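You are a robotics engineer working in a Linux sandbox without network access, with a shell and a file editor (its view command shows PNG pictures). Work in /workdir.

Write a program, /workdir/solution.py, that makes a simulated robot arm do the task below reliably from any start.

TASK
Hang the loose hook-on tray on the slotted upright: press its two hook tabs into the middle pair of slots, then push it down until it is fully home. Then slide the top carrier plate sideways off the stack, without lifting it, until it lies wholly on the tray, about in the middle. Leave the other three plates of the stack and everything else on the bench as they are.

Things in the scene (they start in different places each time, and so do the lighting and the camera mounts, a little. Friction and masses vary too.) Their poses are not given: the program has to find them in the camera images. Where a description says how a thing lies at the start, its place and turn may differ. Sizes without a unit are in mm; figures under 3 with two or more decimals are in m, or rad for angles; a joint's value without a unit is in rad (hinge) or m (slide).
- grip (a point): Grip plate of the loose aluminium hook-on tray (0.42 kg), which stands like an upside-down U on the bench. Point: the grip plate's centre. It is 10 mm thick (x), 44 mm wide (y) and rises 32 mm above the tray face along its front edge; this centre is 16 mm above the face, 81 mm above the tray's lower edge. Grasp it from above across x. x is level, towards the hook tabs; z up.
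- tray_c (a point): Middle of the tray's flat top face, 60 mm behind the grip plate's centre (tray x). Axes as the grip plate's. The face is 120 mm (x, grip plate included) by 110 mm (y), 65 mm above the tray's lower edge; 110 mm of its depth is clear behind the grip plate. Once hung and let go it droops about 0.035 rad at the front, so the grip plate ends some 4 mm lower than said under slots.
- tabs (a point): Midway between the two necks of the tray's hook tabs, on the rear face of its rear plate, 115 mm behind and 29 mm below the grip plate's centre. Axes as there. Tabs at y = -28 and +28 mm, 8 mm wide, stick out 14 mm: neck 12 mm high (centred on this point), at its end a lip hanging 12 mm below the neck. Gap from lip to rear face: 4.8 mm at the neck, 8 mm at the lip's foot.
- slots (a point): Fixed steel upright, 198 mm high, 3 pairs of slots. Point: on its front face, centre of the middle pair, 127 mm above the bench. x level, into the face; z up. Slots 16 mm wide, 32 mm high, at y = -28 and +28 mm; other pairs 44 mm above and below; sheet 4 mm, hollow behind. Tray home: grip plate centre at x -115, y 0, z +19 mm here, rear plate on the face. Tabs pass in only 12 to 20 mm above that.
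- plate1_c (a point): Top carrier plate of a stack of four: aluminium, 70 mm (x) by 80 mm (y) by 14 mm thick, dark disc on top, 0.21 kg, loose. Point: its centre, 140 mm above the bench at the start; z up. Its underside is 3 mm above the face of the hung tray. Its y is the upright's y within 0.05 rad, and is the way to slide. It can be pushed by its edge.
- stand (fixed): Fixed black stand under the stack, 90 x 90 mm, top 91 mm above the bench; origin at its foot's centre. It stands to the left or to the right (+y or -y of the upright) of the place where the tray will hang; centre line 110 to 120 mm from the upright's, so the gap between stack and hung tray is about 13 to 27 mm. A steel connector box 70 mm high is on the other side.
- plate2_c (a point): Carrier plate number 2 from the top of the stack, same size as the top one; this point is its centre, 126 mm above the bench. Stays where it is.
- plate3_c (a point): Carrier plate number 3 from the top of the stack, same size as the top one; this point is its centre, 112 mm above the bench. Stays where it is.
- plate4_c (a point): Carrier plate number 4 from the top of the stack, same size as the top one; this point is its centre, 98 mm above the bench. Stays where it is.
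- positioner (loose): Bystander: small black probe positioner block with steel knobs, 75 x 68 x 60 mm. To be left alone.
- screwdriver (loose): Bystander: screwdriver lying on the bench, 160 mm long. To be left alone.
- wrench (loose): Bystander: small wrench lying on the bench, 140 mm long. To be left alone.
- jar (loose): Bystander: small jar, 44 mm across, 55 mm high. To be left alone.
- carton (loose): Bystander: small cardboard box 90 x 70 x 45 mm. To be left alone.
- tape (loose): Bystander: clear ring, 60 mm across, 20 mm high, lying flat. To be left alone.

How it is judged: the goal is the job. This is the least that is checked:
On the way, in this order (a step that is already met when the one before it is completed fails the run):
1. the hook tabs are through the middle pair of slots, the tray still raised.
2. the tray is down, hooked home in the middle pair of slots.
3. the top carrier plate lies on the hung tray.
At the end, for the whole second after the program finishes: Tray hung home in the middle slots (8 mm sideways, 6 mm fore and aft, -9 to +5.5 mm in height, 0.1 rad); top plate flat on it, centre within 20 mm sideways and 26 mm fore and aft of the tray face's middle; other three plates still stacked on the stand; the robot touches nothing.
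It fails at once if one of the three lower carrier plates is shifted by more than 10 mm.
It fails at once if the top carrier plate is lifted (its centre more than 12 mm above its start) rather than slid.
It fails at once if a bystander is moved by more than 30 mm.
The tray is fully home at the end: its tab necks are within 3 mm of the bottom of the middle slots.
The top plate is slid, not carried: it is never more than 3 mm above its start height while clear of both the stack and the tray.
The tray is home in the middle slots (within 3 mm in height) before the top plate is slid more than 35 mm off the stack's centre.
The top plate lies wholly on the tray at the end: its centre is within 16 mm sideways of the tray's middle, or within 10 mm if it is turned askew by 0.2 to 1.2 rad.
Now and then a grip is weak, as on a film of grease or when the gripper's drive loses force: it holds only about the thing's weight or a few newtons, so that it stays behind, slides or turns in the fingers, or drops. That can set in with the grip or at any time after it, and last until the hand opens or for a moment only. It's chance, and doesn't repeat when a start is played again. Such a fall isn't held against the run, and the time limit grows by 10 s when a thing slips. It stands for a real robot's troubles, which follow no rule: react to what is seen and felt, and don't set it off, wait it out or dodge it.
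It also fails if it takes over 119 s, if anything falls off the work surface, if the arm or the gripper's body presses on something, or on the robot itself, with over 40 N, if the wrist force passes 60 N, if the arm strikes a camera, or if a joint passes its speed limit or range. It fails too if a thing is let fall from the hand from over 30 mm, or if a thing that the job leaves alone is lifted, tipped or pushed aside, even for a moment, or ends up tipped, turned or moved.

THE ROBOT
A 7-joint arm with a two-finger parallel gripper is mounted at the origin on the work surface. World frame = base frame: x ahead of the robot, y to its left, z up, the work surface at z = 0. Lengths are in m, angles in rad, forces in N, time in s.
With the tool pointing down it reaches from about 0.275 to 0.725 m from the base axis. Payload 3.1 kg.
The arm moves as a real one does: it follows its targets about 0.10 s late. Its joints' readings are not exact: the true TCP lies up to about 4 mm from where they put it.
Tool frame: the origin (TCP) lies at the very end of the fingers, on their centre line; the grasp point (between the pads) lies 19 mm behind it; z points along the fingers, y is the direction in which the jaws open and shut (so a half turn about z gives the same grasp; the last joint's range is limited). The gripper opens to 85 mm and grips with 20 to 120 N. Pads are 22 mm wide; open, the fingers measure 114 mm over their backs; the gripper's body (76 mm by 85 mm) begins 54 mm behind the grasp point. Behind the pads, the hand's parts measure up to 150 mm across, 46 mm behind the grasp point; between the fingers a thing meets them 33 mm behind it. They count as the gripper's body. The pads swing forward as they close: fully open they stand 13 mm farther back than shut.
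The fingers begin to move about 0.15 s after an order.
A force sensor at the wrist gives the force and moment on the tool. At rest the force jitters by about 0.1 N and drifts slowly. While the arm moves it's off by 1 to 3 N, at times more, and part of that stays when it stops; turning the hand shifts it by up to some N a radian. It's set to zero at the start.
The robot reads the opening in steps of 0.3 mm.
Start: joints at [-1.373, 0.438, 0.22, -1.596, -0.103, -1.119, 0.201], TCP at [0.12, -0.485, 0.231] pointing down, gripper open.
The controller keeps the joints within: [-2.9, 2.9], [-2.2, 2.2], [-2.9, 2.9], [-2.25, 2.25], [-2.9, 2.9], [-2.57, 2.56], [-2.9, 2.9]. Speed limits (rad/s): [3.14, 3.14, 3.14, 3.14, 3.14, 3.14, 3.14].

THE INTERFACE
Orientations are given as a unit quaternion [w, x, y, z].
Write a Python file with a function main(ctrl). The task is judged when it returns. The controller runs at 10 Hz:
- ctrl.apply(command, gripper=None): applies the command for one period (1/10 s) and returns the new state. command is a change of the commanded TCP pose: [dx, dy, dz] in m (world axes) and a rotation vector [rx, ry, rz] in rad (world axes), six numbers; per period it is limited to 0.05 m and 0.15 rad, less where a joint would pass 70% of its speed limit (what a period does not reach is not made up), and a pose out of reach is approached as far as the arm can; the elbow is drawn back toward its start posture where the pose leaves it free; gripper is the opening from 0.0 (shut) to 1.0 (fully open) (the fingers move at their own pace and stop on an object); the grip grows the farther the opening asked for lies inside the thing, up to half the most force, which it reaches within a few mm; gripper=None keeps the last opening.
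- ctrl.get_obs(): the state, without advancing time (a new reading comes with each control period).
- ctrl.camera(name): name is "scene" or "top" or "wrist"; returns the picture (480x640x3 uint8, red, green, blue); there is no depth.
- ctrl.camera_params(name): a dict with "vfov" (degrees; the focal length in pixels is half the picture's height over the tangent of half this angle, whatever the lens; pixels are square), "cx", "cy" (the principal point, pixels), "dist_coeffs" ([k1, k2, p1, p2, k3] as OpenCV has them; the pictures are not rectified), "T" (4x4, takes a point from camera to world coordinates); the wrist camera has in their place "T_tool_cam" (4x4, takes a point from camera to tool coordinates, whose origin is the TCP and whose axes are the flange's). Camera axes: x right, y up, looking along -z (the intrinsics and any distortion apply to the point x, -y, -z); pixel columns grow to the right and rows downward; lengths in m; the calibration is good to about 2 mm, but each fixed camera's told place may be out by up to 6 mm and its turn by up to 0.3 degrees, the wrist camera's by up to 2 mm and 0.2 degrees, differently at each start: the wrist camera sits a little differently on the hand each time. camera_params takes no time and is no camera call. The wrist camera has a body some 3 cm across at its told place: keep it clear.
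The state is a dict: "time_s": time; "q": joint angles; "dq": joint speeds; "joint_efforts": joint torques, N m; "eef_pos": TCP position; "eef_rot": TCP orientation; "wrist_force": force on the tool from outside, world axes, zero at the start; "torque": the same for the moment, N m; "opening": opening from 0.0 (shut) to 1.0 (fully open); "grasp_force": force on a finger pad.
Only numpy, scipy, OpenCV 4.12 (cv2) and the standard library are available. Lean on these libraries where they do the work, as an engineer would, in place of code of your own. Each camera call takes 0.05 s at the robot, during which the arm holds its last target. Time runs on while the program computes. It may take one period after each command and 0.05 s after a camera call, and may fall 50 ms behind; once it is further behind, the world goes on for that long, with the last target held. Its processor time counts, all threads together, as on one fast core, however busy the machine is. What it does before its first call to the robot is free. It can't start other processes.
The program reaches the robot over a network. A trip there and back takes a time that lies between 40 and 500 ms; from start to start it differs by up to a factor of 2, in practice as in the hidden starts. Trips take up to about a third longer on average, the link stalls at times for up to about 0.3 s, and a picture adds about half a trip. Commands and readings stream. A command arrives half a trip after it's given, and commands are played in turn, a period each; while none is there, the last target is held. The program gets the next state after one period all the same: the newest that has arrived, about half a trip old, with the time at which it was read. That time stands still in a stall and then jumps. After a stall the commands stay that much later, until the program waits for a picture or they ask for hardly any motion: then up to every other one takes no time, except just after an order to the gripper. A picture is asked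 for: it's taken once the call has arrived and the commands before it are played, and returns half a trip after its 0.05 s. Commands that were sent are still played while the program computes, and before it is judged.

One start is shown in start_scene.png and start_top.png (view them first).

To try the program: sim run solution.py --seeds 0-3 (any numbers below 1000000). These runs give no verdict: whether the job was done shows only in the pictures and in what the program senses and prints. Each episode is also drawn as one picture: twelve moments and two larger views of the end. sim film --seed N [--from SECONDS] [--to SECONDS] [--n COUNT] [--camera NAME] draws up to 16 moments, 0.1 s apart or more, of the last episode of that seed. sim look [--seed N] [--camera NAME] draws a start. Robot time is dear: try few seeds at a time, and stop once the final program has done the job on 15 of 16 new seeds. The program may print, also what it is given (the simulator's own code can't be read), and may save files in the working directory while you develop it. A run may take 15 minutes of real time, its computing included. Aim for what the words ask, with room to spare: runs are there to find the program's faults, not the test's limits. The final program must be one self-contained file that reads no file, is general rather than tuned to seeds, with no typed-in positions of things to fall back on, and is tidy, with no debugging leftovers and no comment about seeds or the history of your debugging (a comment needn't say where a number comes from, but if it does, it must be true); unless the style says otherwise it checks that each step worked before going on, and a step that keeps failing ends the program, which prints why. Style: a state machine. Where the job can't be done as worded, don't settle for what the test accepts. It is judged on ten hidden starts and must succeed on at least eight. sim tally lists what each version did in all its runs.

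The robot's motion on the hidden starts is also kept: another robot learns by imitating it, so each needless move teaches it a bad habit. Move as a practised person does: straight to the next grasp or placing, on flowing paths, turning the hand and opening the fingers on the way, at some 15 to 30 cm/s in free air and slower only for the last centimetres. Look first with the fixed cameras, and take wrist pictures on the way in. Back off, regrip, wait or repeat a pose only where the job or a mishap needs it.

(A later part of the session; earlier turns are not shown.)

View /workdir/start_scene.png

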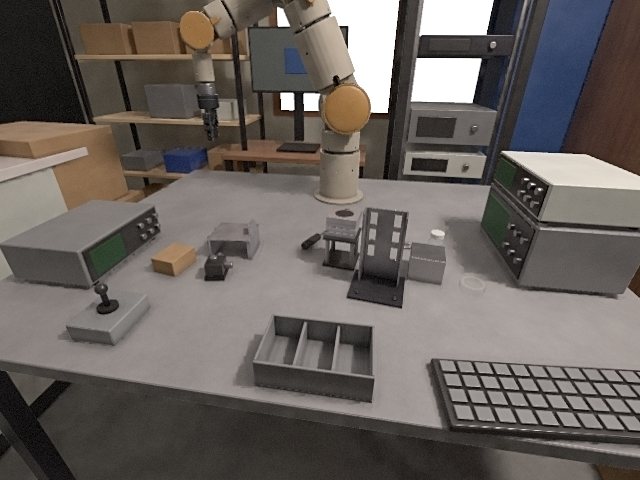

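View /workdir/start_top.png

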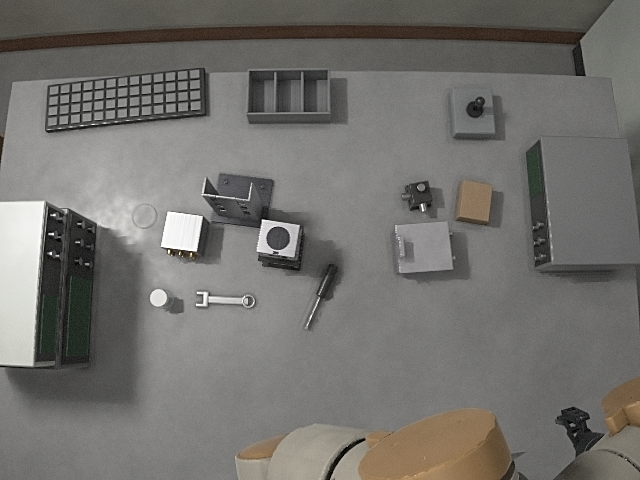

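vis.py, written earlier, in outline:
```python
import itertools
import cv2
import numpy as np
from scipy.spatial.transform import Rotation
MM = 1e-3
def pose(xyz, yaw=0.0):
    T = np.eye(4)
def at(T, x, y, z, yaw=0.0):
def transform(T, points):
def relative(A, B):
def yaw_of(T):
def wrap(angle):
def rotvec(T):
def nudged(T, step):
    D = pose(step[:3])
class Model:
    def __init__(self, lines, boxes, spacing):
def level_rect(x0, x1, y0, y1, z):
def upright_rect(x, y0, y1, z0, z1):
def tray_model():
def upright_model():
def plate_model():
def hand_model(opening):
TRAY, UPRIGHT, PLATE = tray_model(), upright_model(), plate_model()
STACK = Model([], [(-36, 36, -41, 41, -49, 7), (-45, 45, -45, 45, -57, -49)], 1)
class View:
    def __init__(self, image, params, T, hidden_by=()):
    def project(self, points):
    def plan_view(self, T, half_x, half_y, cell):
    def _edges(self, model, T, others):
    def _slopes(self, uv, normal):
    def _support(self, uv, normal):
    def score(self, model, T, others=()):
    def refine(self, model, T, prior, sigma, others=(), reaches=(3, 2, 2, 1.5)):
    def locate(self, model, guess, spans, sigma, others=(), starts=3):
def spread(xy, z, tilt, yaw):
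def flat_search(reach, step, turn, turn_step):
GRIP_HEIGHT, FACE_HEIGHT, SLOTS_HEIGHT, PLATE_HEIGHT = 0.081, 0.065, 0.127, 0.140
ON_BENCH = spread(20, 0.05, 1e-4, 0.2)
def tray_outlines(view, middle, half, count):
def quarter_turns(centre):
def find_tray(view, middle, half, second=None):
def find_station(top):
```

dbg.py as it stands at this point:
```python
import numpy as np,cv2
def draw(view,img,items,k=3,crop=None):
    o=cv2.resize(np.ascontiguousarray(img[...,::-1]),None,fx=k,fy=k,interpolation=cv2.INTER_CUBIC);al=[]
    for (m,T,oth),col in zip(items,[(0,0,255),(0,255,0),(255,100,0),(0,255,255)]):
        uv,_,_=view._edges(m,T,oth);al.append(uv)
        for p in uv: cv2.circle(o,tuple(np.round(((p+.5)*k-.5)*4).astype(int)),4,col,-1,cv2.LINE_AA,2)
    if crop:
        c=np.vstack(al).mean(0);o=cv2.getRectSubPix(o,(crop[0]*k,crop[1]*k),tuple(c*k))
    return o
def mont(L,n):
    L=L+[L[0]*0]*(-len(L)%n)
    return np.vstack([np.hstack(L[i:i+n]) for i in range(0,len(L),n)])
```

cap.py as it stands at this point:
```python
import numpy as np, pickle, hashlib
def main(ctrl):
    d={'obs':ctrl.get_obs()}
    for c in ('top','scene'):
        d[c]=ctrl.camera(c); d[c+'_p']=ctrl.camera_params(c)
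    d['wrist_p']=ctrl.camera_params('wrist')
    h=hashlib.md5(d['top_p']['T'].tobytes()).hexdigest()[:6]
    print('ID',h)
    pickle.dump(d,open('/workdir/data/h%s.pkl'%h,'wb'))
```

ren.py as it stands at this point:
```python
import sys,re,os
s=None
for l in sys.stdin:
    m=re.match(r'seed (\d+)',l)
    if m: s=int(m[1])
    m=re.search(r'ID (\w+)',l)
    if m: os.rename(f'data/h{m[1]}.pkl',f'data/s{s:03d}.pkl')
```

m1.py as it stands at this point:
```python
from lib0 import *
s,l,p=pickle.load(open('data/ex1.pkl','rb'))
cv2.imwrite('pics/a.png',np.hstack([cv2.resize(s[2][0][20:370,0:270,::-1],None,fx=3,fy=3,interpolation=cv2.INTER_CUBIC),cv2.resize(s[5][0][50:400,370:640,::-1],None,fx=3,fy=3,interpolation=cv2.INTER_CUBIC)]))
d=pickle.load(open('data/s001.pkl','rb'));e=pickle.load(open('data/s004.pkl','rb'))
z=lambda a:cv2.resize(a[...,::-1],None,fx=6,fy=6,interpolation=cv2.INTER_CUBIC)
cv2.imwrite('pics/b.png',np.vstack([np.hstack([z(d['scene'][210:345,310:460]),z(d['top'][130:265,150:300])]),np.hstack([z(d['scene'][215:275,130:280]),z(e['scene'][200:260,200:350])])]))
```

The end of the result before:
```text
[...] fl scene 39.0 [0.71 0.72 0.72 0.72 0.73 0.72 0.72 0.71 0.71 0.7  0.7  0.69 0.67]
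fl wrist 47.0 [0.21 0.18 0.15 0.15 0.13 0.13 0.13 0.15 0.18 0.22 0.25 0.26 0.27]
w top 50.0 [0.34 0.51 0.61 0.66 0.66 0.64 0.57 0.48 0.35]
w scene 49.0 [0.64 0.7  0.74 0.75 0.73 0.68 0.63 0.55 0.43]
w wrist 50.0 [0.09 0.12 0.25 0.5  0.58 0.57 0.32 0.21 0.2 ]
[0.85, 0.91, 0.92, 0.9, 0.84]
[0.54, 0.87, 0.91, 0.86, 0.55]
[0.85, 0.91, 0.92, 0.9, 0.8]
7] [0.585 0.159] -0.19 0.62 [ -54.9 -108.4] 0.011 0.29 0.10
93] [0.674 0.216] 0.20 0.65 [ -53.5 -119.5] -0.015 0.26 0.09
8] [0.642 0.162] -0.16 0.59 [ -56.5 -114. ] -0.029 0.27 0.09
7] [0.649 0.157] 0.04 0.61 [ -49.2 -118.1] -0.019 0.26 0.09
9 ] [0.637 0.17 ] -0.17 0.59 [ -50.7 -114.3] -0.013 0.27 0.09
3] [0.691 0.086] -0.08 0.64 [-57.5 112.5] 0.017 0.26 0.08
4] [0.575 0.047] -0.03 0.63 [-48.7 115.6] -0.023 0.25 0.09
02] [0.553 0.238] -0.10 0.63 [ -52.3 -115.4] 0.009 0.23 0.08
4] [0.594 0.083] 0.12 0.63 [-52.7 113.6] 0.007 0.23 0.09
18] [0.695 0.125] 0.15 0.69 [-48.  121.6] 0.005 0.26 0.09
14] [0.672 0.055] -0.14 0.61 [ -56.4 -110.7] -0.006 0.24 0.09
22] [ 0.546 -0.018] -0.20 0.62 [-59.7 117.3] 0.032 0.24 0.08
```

```bash
cd /workdir; cat > ctl.py <<'E'


# ---------------------------------------------------------------- arm

PERIOD = 0.1
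FAST, BRISK, SLOW = 0.28, 0.15, 0.05     # m/s
TURN_RATE = 1.25                         # rad/s
HAND_DOWN = np.diag([1.0, -1.0, -1.0, 1.0])


class Arm:
    """Smooth Cartesian moves. A target is [x, y, z, yaw, tilt about x, tilt about y]."""

    def __init__(self, ctrl):
        self.ctrl = ctrl
        self.obs = ctrl.get_obs()
        x, y, _ = self.obs["eef_pos"]
        self.wrist_zero = self.obs["q"][6] + yaw_of(self.hand) - np.arctan2(y, x)
        self.target = self.coordinates(self.hand)

    @property
    def hand(self):
        T = pose(self.obs["eef_pos"])
        T[:3, :3] = Rotation.from_quat(np.roll(self.obs["eef_rot"], -1)).as_matrix()
        return T

    @property
    def gap(self):
        return self.obs["opening"] * JAW_SPAN

    def wrist_angle(self, T):
        """Roughly where the last joint stands with the hand at T."""
        return wrap(self.wrist_zero + np.arctan2(T[1, 3], T[0, 3]) - yaw_of(T))

    def coordinates(self, T):
        """T as a target, its yaw unwrapped so that the last joint stays within its range."""
        yaw = self.wrist_zero + np.arctan2(T[1, 3], T[0, 3]) - self.wrist_angle(T)
        return np.r_[T[:3, 3], yaw, rotvec(T @ HAND_DOWN @ pose([0, 0, 0], -yaw))[:2]]

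    def step(self, target=None, gap=None):
        target = self.target if target is None else target
        before, after = (Rotation.from_rotvec([*t[4:], 0]) * Rotation.from_euler("z", t[3])
                         for t in (self.target, target))
        command = np.r_[target[:3] - self.target[:3], (after * before.inv()).as_rotvec()]
        self.obs = self.ctrl.apply(command, None if gap is None else gap / JAW_SPAN)
        self.target = target

    def plan(self, legs):
        """One target a period through (pose, speed) legs, with the corners rounded."""
        knots, times = [self.target], [0.0]
        for T, speed in legs:
            knots.append(self.coordinates(T))
            change = knots[-1] - knots[-2]
            times.append(times[-1] + max(np.linalg.norm(change[:3]) / speed,
                                         np.linalg.norm(change[3:]) / TURN_RATE, 1e-3))
        kernel = np.array([1, 2, 2, 1]) / 6
        clock = np.arange(-2, np.ceil(times[-1] / PERIOD) + 4) * PERIOD
        return np.stack([np.convolve(np.interp(clock, times, k), kernel, "valid") for k in np.transpose(knots)], 1)

    def follow(self, path, gap=None, stop=None):
        """Play a path; returns False if stop() cut it short."""
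        for target in path:
            self.step(target, gap)
            gap = None
            if stop and stop():
                return False
        return True

    def move(self, legs, gap=None, stop=None):
        return self.follow(self.plan(legs), gap, stop)

    def feel(self, T, blocked, speed=0.04, lead=4 * MM):
        """Go straight to T, never commanding more than `lead` beyond the last reading, so that
        a late reading cannot build up force. Returns False as soon as blocked() holds."""
        start, end = self.target, self.coordinates(T)
        length = max(np.linalg.norm(end[:3] - start[:3]), 1e-6)
        way = (end[:3] - start[:3]) / length
        done, waited = 0.0, 0
        while not blocked():
            reached = (self.obs["eef_pos"] - start[:3]) @ way
            if reached > length - 1 * MM and done >= length or waited > 12:
                return reached > length - 2 * MM
            ahead = np.clip(reached + lead, done, min(done + speed * PERIOD, length))
            waited = waited + 1 if ahead - done < 0.05 * MM else 0
            done = ahead
            self.step(start + (end - start) * done / length)
        return False

    def wait(self, condition, seconds, gap=None):
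        for _ in range(round(seconds / PERIOD)):
            self.step(gap=gap)
            gap = None
            if condition():
                return True
        return False

    def look(self, name):
        """A picture. For the wrist camera the arm is at rest, and the target is reset to the reading."""
        params = self.ctrl.camera_params(name)
        if name == "wrist":
            self.step()
        image = self.ctrl.camera(name)
        self.obs = self.ctrl.get_obs()
        if name != "wrist":
            return View(image, params, params["T"])
        for _ in range(8):
            if np.abs(self.obs["dq"]).max() < 0.03 and np.linalg.norm(self.obs["eef_pos"] - self.target[:3]) < 4 * MM:
                break
            self.step()
        self.target = self.coordinates(self.hand)
        return View(image, params, self.hand @ params["T_tool_cam"], [(hand_model(self.obs["opening"]), self.hand)])


# ---------------------------------------------------------------- the job

JAW_SPAN = 85 * MM
GAP_APPROACH, GAP_RELEASE, GAP_PUSH = 40 * MM, 28 * MM, 14 * MM
TIP_DEPTH = 12          # fingertips below the grip plate's centre, mm
HOME_X, HOME_Z = -115, 19   # grip plate's centre in the upright's axes, mm
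ENTRY_Z = HOME_Z + 16
STANDOFF_X = HOME_X - 30
CARRY_Z = ENTRY_Z + 7
PUSH_Z = -2.5           # fingertips relative to the top plate's centre, mm
PAD_HALF_WIDTH = 11


class Failure(Exception):
    pass


def outline(x0, x1, y0, y1):
    return Model([level_rect(x0, x1, y0, y1, 0)], [], 8).points


TRAY_FOOTPRINT = np.vstack([outline(-5, 115, -55, 55), outline(115, 129, -32, 32)])


class Job:
    """The state machine: each state is a method that returns the next one."""

    def __init__(self, ctrl):
        self.arm = Arm(ctrl)
        self.tries = {}

    def run(self):
        state = self.survey
        while state:
            self.tries[state.__name__] = self.tries.get(state.__name__, 0) + 1
            if self.tries[state.__name__] > 4:
                raise Failure(f"the step '{state.__name__}' keeps failing")
            self.say(state.__name__)
            state = state()

    def say(self, text):
        print(f"{self.arm.obs['time_s']:5.1f} s  {text}")

    def hand_for(self, tray):
        return tray @ np.linalg.inv(self.held)

    def force(self):
        """Change of the wrist force since self.rest_force, in the upright's axes."""
        return (self.arm.obs["wrist_force"] - self.rest_force) @ self.upright[:3, :3]

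    def grip_changed(self):
        return not 7 * MM < self.arm.gap < 13 * MM

    def survey(self):
        top, scene = self.arm.look("top"), self.arm.look("scene")
        self.arm.target = self.arm.coordinates(self.arm.hand)
        self.plate, self.upright, station_score = find_station(top)
        self.tray, tray_score = find_tray(top, (0.35, 0.0), 0.6, scene)
        self.top_tray = self.tray
        self.side = np.sign(relative(self.upright, self.plate)[1, 3])
        LOG('survey', tray=self.tray, U=self.upright, P=self.plate, s=(station_score, tray_score))
        return self.approach

    def approach(self):
        arm = self.arm
        for turn in (-np.pi / 2, np.pi / 2):
            grasp = at(np.eye(4), 0, 0, -TIP_DEPTH, turn) @ HAND_DOWN
            if abs(arm.wrist_angle(self.tray @ grasp)) < 2.65:
                break
        self.turn = turn
        self.held = np.linalg.inv(grasp)
        arm.move([(self.hand_for(at(self.tray, 0, 0, 55)), FAST)], GAP_APPROACH)
        view = arm.look("wrist")
        tray, score = view.locate(TRAY, self.tray, flat_search(16, 1.5, 0.04, 0.02), spread(20, 4, 0.004, 0.1))
        LOG('approach', view, [(TRAY, tray, ())], s=score, d=relative(self.tray, tray))
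        self.tray = pose(tray[:3, 3], yaw_of(tray))
        shift = pose([*(tray - self.top_tray)[:2, 3], 0])
        self.upright, self.plate = shift @ self.upright, shift @ self.plate
        return self.grasp

    def grasp(self):
        arm = self.arm
        arm.move([(self.hand_for(at(self.tray, 0, 0, 28)), BRISK), (self.hand_for(self.tray), 0.1)])
        arm.wait(lambda: arm.obs["grasp_force"] > 20 and arm.gap < 13 * MM or arm.gap < 5 * MM, 3, gap=0.0)
        self.pick = self.tray
        return self.carry

    def clearance(self, path):
        """Least level distance between the carried tray and the stack or the upright."""
        yaw = path[:, 3:4] - self.turn
        x, y = TRAY_FOOTPRINT[:, 0], TRAY_FOOTPRINT[:, 1]
        points = np.stack([path[:, :1] + np.cos(yaw) * x - np.sin(yaw) * y,
                           path[:, 1:2] + np.sin(yaw) * x + np.cos(yaw) * y, 0 * yaw * x], -1)
        least = []
        for T, half in ((self.plate, (47, 43)), (at(self.upright, 22, 0, 0), (22, 50))):
            outside = np.abs(transform(np.linalg.inv(T), points)[..., :2]) - np.array(half) * MM
            least.append(np.linalg.norm(np.maximum(outside, 0), axis=-1).min())
        return min(least)

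    def carry(self):
        arm = self.arm
        aside = -5 * self.side
        standoff = at(self.upright, STANDOFF_X, aside, ENTRY_Z + 2)
        lifted = pose([*self.tray[:2, 3], at(self.upright, 0, 0, CARRY_Z)[2, 3]], yaw_of(self.tray))
        routes = []
        for back, swing, wide in itertools.product((25, 55, 85, 105), (0, 40, 80), (0, 8)):
            gate = at(self.upright, STANDOFF_X - back, aside - wide * self.side, CARRY_Z)
            half_way = pose((lifted[:3, 3] + gate[:3, 3]) / 2 - swing * MM * gate[:3, 0],
                            yaw_of(gate) + wrap(yaw_of(lifted) - yaw_of(gate)) / 2)
            legs = [(lifted, 0.2), (half_way, 0.25), (gate, 0.25), (standoff, BRISK)]
            path = arm.plan([(self.hand_for(T), speed) for T, speed in legs])
            routes.append((min(self.clearance(path), 13 * MM), -len(path), path))
        clear, _, path = max(routes, key=lambda r: r[:2])
        LOG('carry', clear=clear, n=len(path))
        if not arm.follow(path, stop=self.grip_changed):
            raise Failure("slip")
        return self.align

    def align(self):
        arm = self.arm
        view = arm.look("wrist")
        tray, tray_score = view.locate(TRAY, arm.hand @ self.held, {1: (4 * MM, 2 * MM), 2: (4 * MM, 2 * MM),
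                                       3: (0.04, 0.04), 4: (0.08, 0.02)}, np.array([2 * MM, 5 * MM, 5 * MM, 0.05, 0.08, 0.02]))
        others = [(TRAY, tray), (STACK, self.plate)]
        upright, score = view.locate(UPRIGHT, self.upright, {**flat_search(10, 1.25, 0.03, 0.03), 2: (3 * MM, 3 * MM)},
                                     spread(8, 3, 0.003, 0.03), others, starts=4)
        LOG('align', view, [(TRAY, tray, ()), (UPRIGHT, upright, others)], s=(tray_score, score),
            held=relative(arm.hand @ self.held, tray), d=relative(self.upright, upright))
        self.held = relative(arm.hand, tray)
        self.plate = upright @ relative(self.upright, self.plate)
        self.upright = upright
        self.rest_force = arm.obs["wrist_force"]
        return self.insert

    def insert(self):
        arm = self.arm
        arm.move([(self.hand_for(at(self.upright, HOME_X - 17, 0, ENTRY_Z)), SLOW)])
        ok = arm.feel(self.hand_for(at(self.upright, HOME_X - 0.5, 0, ENTRY_Z)), lambda: self.force()[0] < -8)
        LOG('insert', ok=ok, f=self.force(), rel=relative(self.upright, arm.hand @ self.held))
        if relative(self.upright, arm.hand @ self.held)[0, 3] < (HOME_X - 4) * MM:
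            raise Failure("blocked")
        return self.seat

    def seat(self):
        arm = self.arm
        x = relative(self.upright, arm.hand @ self.held)[0, 3] / MM
        ok = arm.feel(self.hand_for(at(self.upright, x, 0, HOME_Z - 9)), lambda: self.force()[2] > 15)
        LOG('seat', ok=ok, f=self.force(), rel=relative(self.upright, arm.hand @ self.held))
        return self.release

    def over(self, x, y, z):
        """The hand, turned as it hung the tray, at x, y, z mm in the upright's axes."""
        return at(self.upright, x, y, z, self.turn) @ HAND_DOWN

    def release(self):
        arm = self.arm
        arm.wait(lambda: arm.gap > 16 * MM, 2, gap=GAP_RELEASE)
        camera_side = np.sign(self.turn)
        arm.move([(self.over(HOME_X, 0, 48), BRISK), (self.over(-80, 70 * self.side - 55 * camera_side, 65), FAST)])
        return self.inspect

    def inspect(self):
        view = self.arm.look("wrist")
        tray = nudged(at(self.upright, HOME_X, 0, HOME_Z - 4), np.array([0, 0, 0, 0, -0.035, 0]))
        upright, su = view.locate(UPRIGHT, self.upright, {**flat_search(3, 1.5, 0, 1), 2: (2 * MM, 2 * MM)},
                                  spread(4, 3, 0.003, 0.02), [(TRAY, tray), (STACK, self.plate)])
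        plate, sp = view.locate(PLATE, self.plate, flat_search(8, 2, 0.04, 0.04), spread(10, 4, 0.003, 0.1))
        tray, st = view.locate(TRAY, tray, {0: (2 * MM, 2 * MM), 1: (6 * MM, 1.5 * MM), 2: (6 * MM, 2 * MM)},
                               spread(5, 8, 0.02, 0.02), [(STACK, plate), (UPRIGHT, upright)])
        LOG('inspect', view, [(TRAY, tray, [(STACK, plate), (UPRIGHT, upright)]), (UPRIGHT, upright, [(TRAY, tray), (STACK, plate)]), (PLATE, plate, ())], s=(su, sp, st),
            dU=relative(self.upright, upright), tabs=relative(upright, at(tray, 115, 0, -29)), P=relative(upright, plate), Pz=plate[2, 3], Uz=upright[2,3])
        self.upright, self.plate, self.tray = upright, plate, tray
        return self.push

    def push(self):
        arm, side = self.arm, self.side
        x, y, z = relative(self.upright, self.plate)[:3, 3] / MM
        goal = relative(self.upright, at(self.tray, 60, 0, 0))[1, 3] / MM
        x, z, behind = min(x, -57), z + PUSH_Z, side * (40 + PAD_HALF_WIDTH)
        arm.move([(self.over(x, y + behind + 12 * side, z + 28), FAST), (self.over(x, y + behind + 9 * side, z), 0.1),
                  (self.over(x, y + behind - 4 * side, z), 0.04), (self.over(-57, goal + behind, z), 0.07),
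                  (self.over(-58, goal + behind + 5 * side, z + 6), SLOW), (self.over(-70, goal + behind + 5 * side, 45), BRISK),
                  (self.over(-80, goal - 30 * np.sign(self.turn), 70), FAST)], GAP_PUSH)
        return self.verify

    def verify(self):
        view = self.arm.look("wrist")
        guess = nudged(at(self.tray, 60, 0, -9), np.zeros(6))
        plate, sp = view.locate(PLATE, guess, flat_search(24, 2, 0.2, 0.05), spread(30, 3, 0.01, 0.3))
        tray, st = view.locate(TRAY, self.tray, flat_search(4, 2, 0, 1), spread(5, 3, 0.02, 0.02), [(PLATE, plate), (UPRIGHT, self.upright)])
        LOG('verify', view, [(TRAY, tray, [(PLATE, plate)]), (PLATE, plate, ())], s=(sp, st), P=relative(at(tray, 60, 0, -9), plate),
            tabs=relative(self.upright, at(tray, 115, 0, -29)))
        return None


def LOG(*a, **k): pass


def main(ctrl):
    try:
        Job(ctrl).run()
    except Failure as reason:
        print("Stopped:", reason)
E
cat > devhead.py <<'E'

import pickle, hashlib, time
_REC={'steps':[],'views':[],'pics':[]}
def _fmt(v):
    if isinstance(v,np.ndarray) and v.shape==(4,4): return '%s%s'%((v[:3,3]*1e3).round(1),rotvec(v).round(3))
    if isinstance(v,(bool,np.bool_,str)): return str(v)
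    return str(np.round(v,3))
def LOG(name,view=None,items=None,**k):
    np.set_printoptions(suppress=True,linewidth=200)
    print('    ',name,' '.join('%s=%s'%(a,_fmt(b)) for a,b in k.items()))
    nm=lambda m:[n for n in('TRAY','UPRIGHT','PLATE','STACK') if globals()[n] is m][0]
    _REC['views'].append((name,len(_REC['pics'])-1 if view is not None else None,None if view is None else (view.R,view.eye),[(nm(m),T,[(nm(a),b) for a,b in o]) for m,T,o in items or []],k))
class _W:
    def __init__(s,c): s.c=c
    def apply(s,cmd,g=None):
        o=s.c.apply(cmd,g);_REC['steps'].append((np.array(cmd),g,o));return o
    def get_obs(s): return s.c.get_obs()
    def camera_params(s,n): return s.c.camera_params(n)
    def camera(s,n):
        im=s.c.camera(n);_REC['pics'].append((n,im,s.c.camera_params(n),s.c.get_obs(),len(_REC['steps'])));return im
_main=main
def main(ctrl):
    h=hashlib.md5(ctrl.camera_params('top')['T'].tobytes()).hexdigest()[:6];print('ID',h)
    try: _main(_W(ctrl))
    finally: pickle.dump(_REC,open('/workdir/data/h%s.pkl'%h,'wb'))
E
cat > go.sh <<'E'
cat vis.py ctl.py devhead.py $2 > dev.py
sim run dev.py --seeds $1 > last.txt; cat last.txt >> all.txt
python3 - <<'P'
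import re,os
for l in open('last.txt'):
    m=re.match(r'seed (\d+)',l)
    if m: s=int(m[1])
    m=re.search(r'ID (\w+)',l)
    if m: os.rename(f'data/h{m[1]}.pkl',f'data/r{s:03d}.pkl')
P
grep -v '    ID ' last.txt
E
cat > show.py <<'E'
import sys,pickle,vis; from vis import *; from dbg import *
def getview(R,i,cam=None):
    n,im,p,o,_=R['pics'][i]
    if n!='wrist': return View(im,p,p['T']),im
    H=pose(o['eef_pos']);H[:3,:3]=Rotation.from_quat(np.roll(o['eef_rot'],-1)).as_matrix()
    v=View(im,p,H@p['T_tool_cam'],[(hand_model(o['opening']),H)])
    if cam: v.R,v.eye=cam
    return v,im
if __name__=='__main__':
    L=[];k=int(sys.argv[3]) if len(sys.argv)>3 else 1
    for s in sys.argv[1].split(','):
        R=pickle.load(open('data/r%03d.pkl'%int(s),'rb'))
        for name,i,cam,items,_ in R['views']:
            if i is None or (len(sys.argv)>2 and sys.argv[2]!='all' and name not in sys.argv[2]): continue
            v,im=getview(R,i,cam)
            o=draw(v,im,[(getattr(vis,m),T,[(getattr(vis,a),b) for a,b in oo]) for m,T,oo in items],2)
            o=cv2.resize(o,(960,720) if k==2 else (640,480),interpolation=cv2.INTER_AREA)
            cv2.putText(o,s+' '+name,(5,20),0,.7,(0,255,255),2);L.append(o)
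    cv2.imwrite('pics/a.png',mont(L,2 if k==2 else 3))
E
cat > tr.py <<'E'
import sys,pickle,numpy as np
np.set_printoptions(suppress=True,linewidth=220,precision=2)
R=pickle.load(open('data/r%03d.pkl'%int(sys.argv[1]),'rb'));a,b=float(sys.argv[2]),float(sys.argv[3])
for c,g,o in R['steps']:
    if a<=o['time_s']<=b: print('%.2f'%o['time_s'],(c[:3]*1e3).round(1),'' if g is None else 'G%.2f'%g,(o['eef_pos']*1e3).round(1),'F',o['wrist_force'].round(1),'M',o['torque'].round(2),'%.1f %.0f dq%.2f'%(o['opening']*85,o['grasp_force'],abs(o['dq']).max()))
E
bash go.sh 0; python3 show.py 0 all 2
```

View /workdir/pics/a.png

```text
seed 0: ran (23.91 s, 0.62 s of it while the program computed)
  peaks (forces smoothed over 0.04 s; joint_speed as a share of its limit): {'wrist_N': 37.73, 'joint_speed': 0.38}
  printed:
      0.0 s  survey
         survey tray=[ 453.3 -339.4   81. ][-0.     0.     0.692] U=[584.6 159.4 127. ][-0.     0.    -0.192] P=[510.   63.5 140. ][-0.     0.    -0.182] s=[0.621 0.677]
      0.9 s  approach
         approach s=0.674 d=[-0.5  1.3 -0.4][ 0.001 -0.001  0.01 ]
      4.0 s  grasp
      5.6 s  carry
         carry clear=0.001 n=38
      9.4 s  align
         align s=[0.652 0.618] held=[ 1.  -1.7  3. ][0.003 0.019 0.007] d=[-1.5  3.8  0.4][ 0.001 -0.001  0.01 ]
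     10.1 s  insert
         insert ok=True f=[-2.863  0.188  0.398] rel=[-116.4   -0.6   34.2][-0.001  0.002  0.   ]
     13.1 s  seat
         seat ok=False f=[-21.188  -0.582  22.449] rel=[-117.1   -0.5   18.4][-0.003  0.006 -0.   ]
     15.9 s  release
     17.3 s  inspect
         inspect s=[0.606 0.89  0.734] dU=[-0.7  0.4 -2.9][ 0.004 -0.001  0.011] tabs=[-0.9 -1.7 -1.8][ 0.007 -0.044 -0.014] P=[ -57.2 -108.8   14.5][-0.003  0.001 -0.002] Pz=0.138 Uz=0.125
     18.0 s  push
     21.7 s  verify
         verify s=[0.813 0.596] P=[-2.  -2.7 -6.8][0.008 0.005 0.013] tabs=[-0.2 -0.4 -1.3][-0.002 -0.05  -0.012]
seed 0 drawn, picture: /workdir/pics/film_26_0.png
1 run
```

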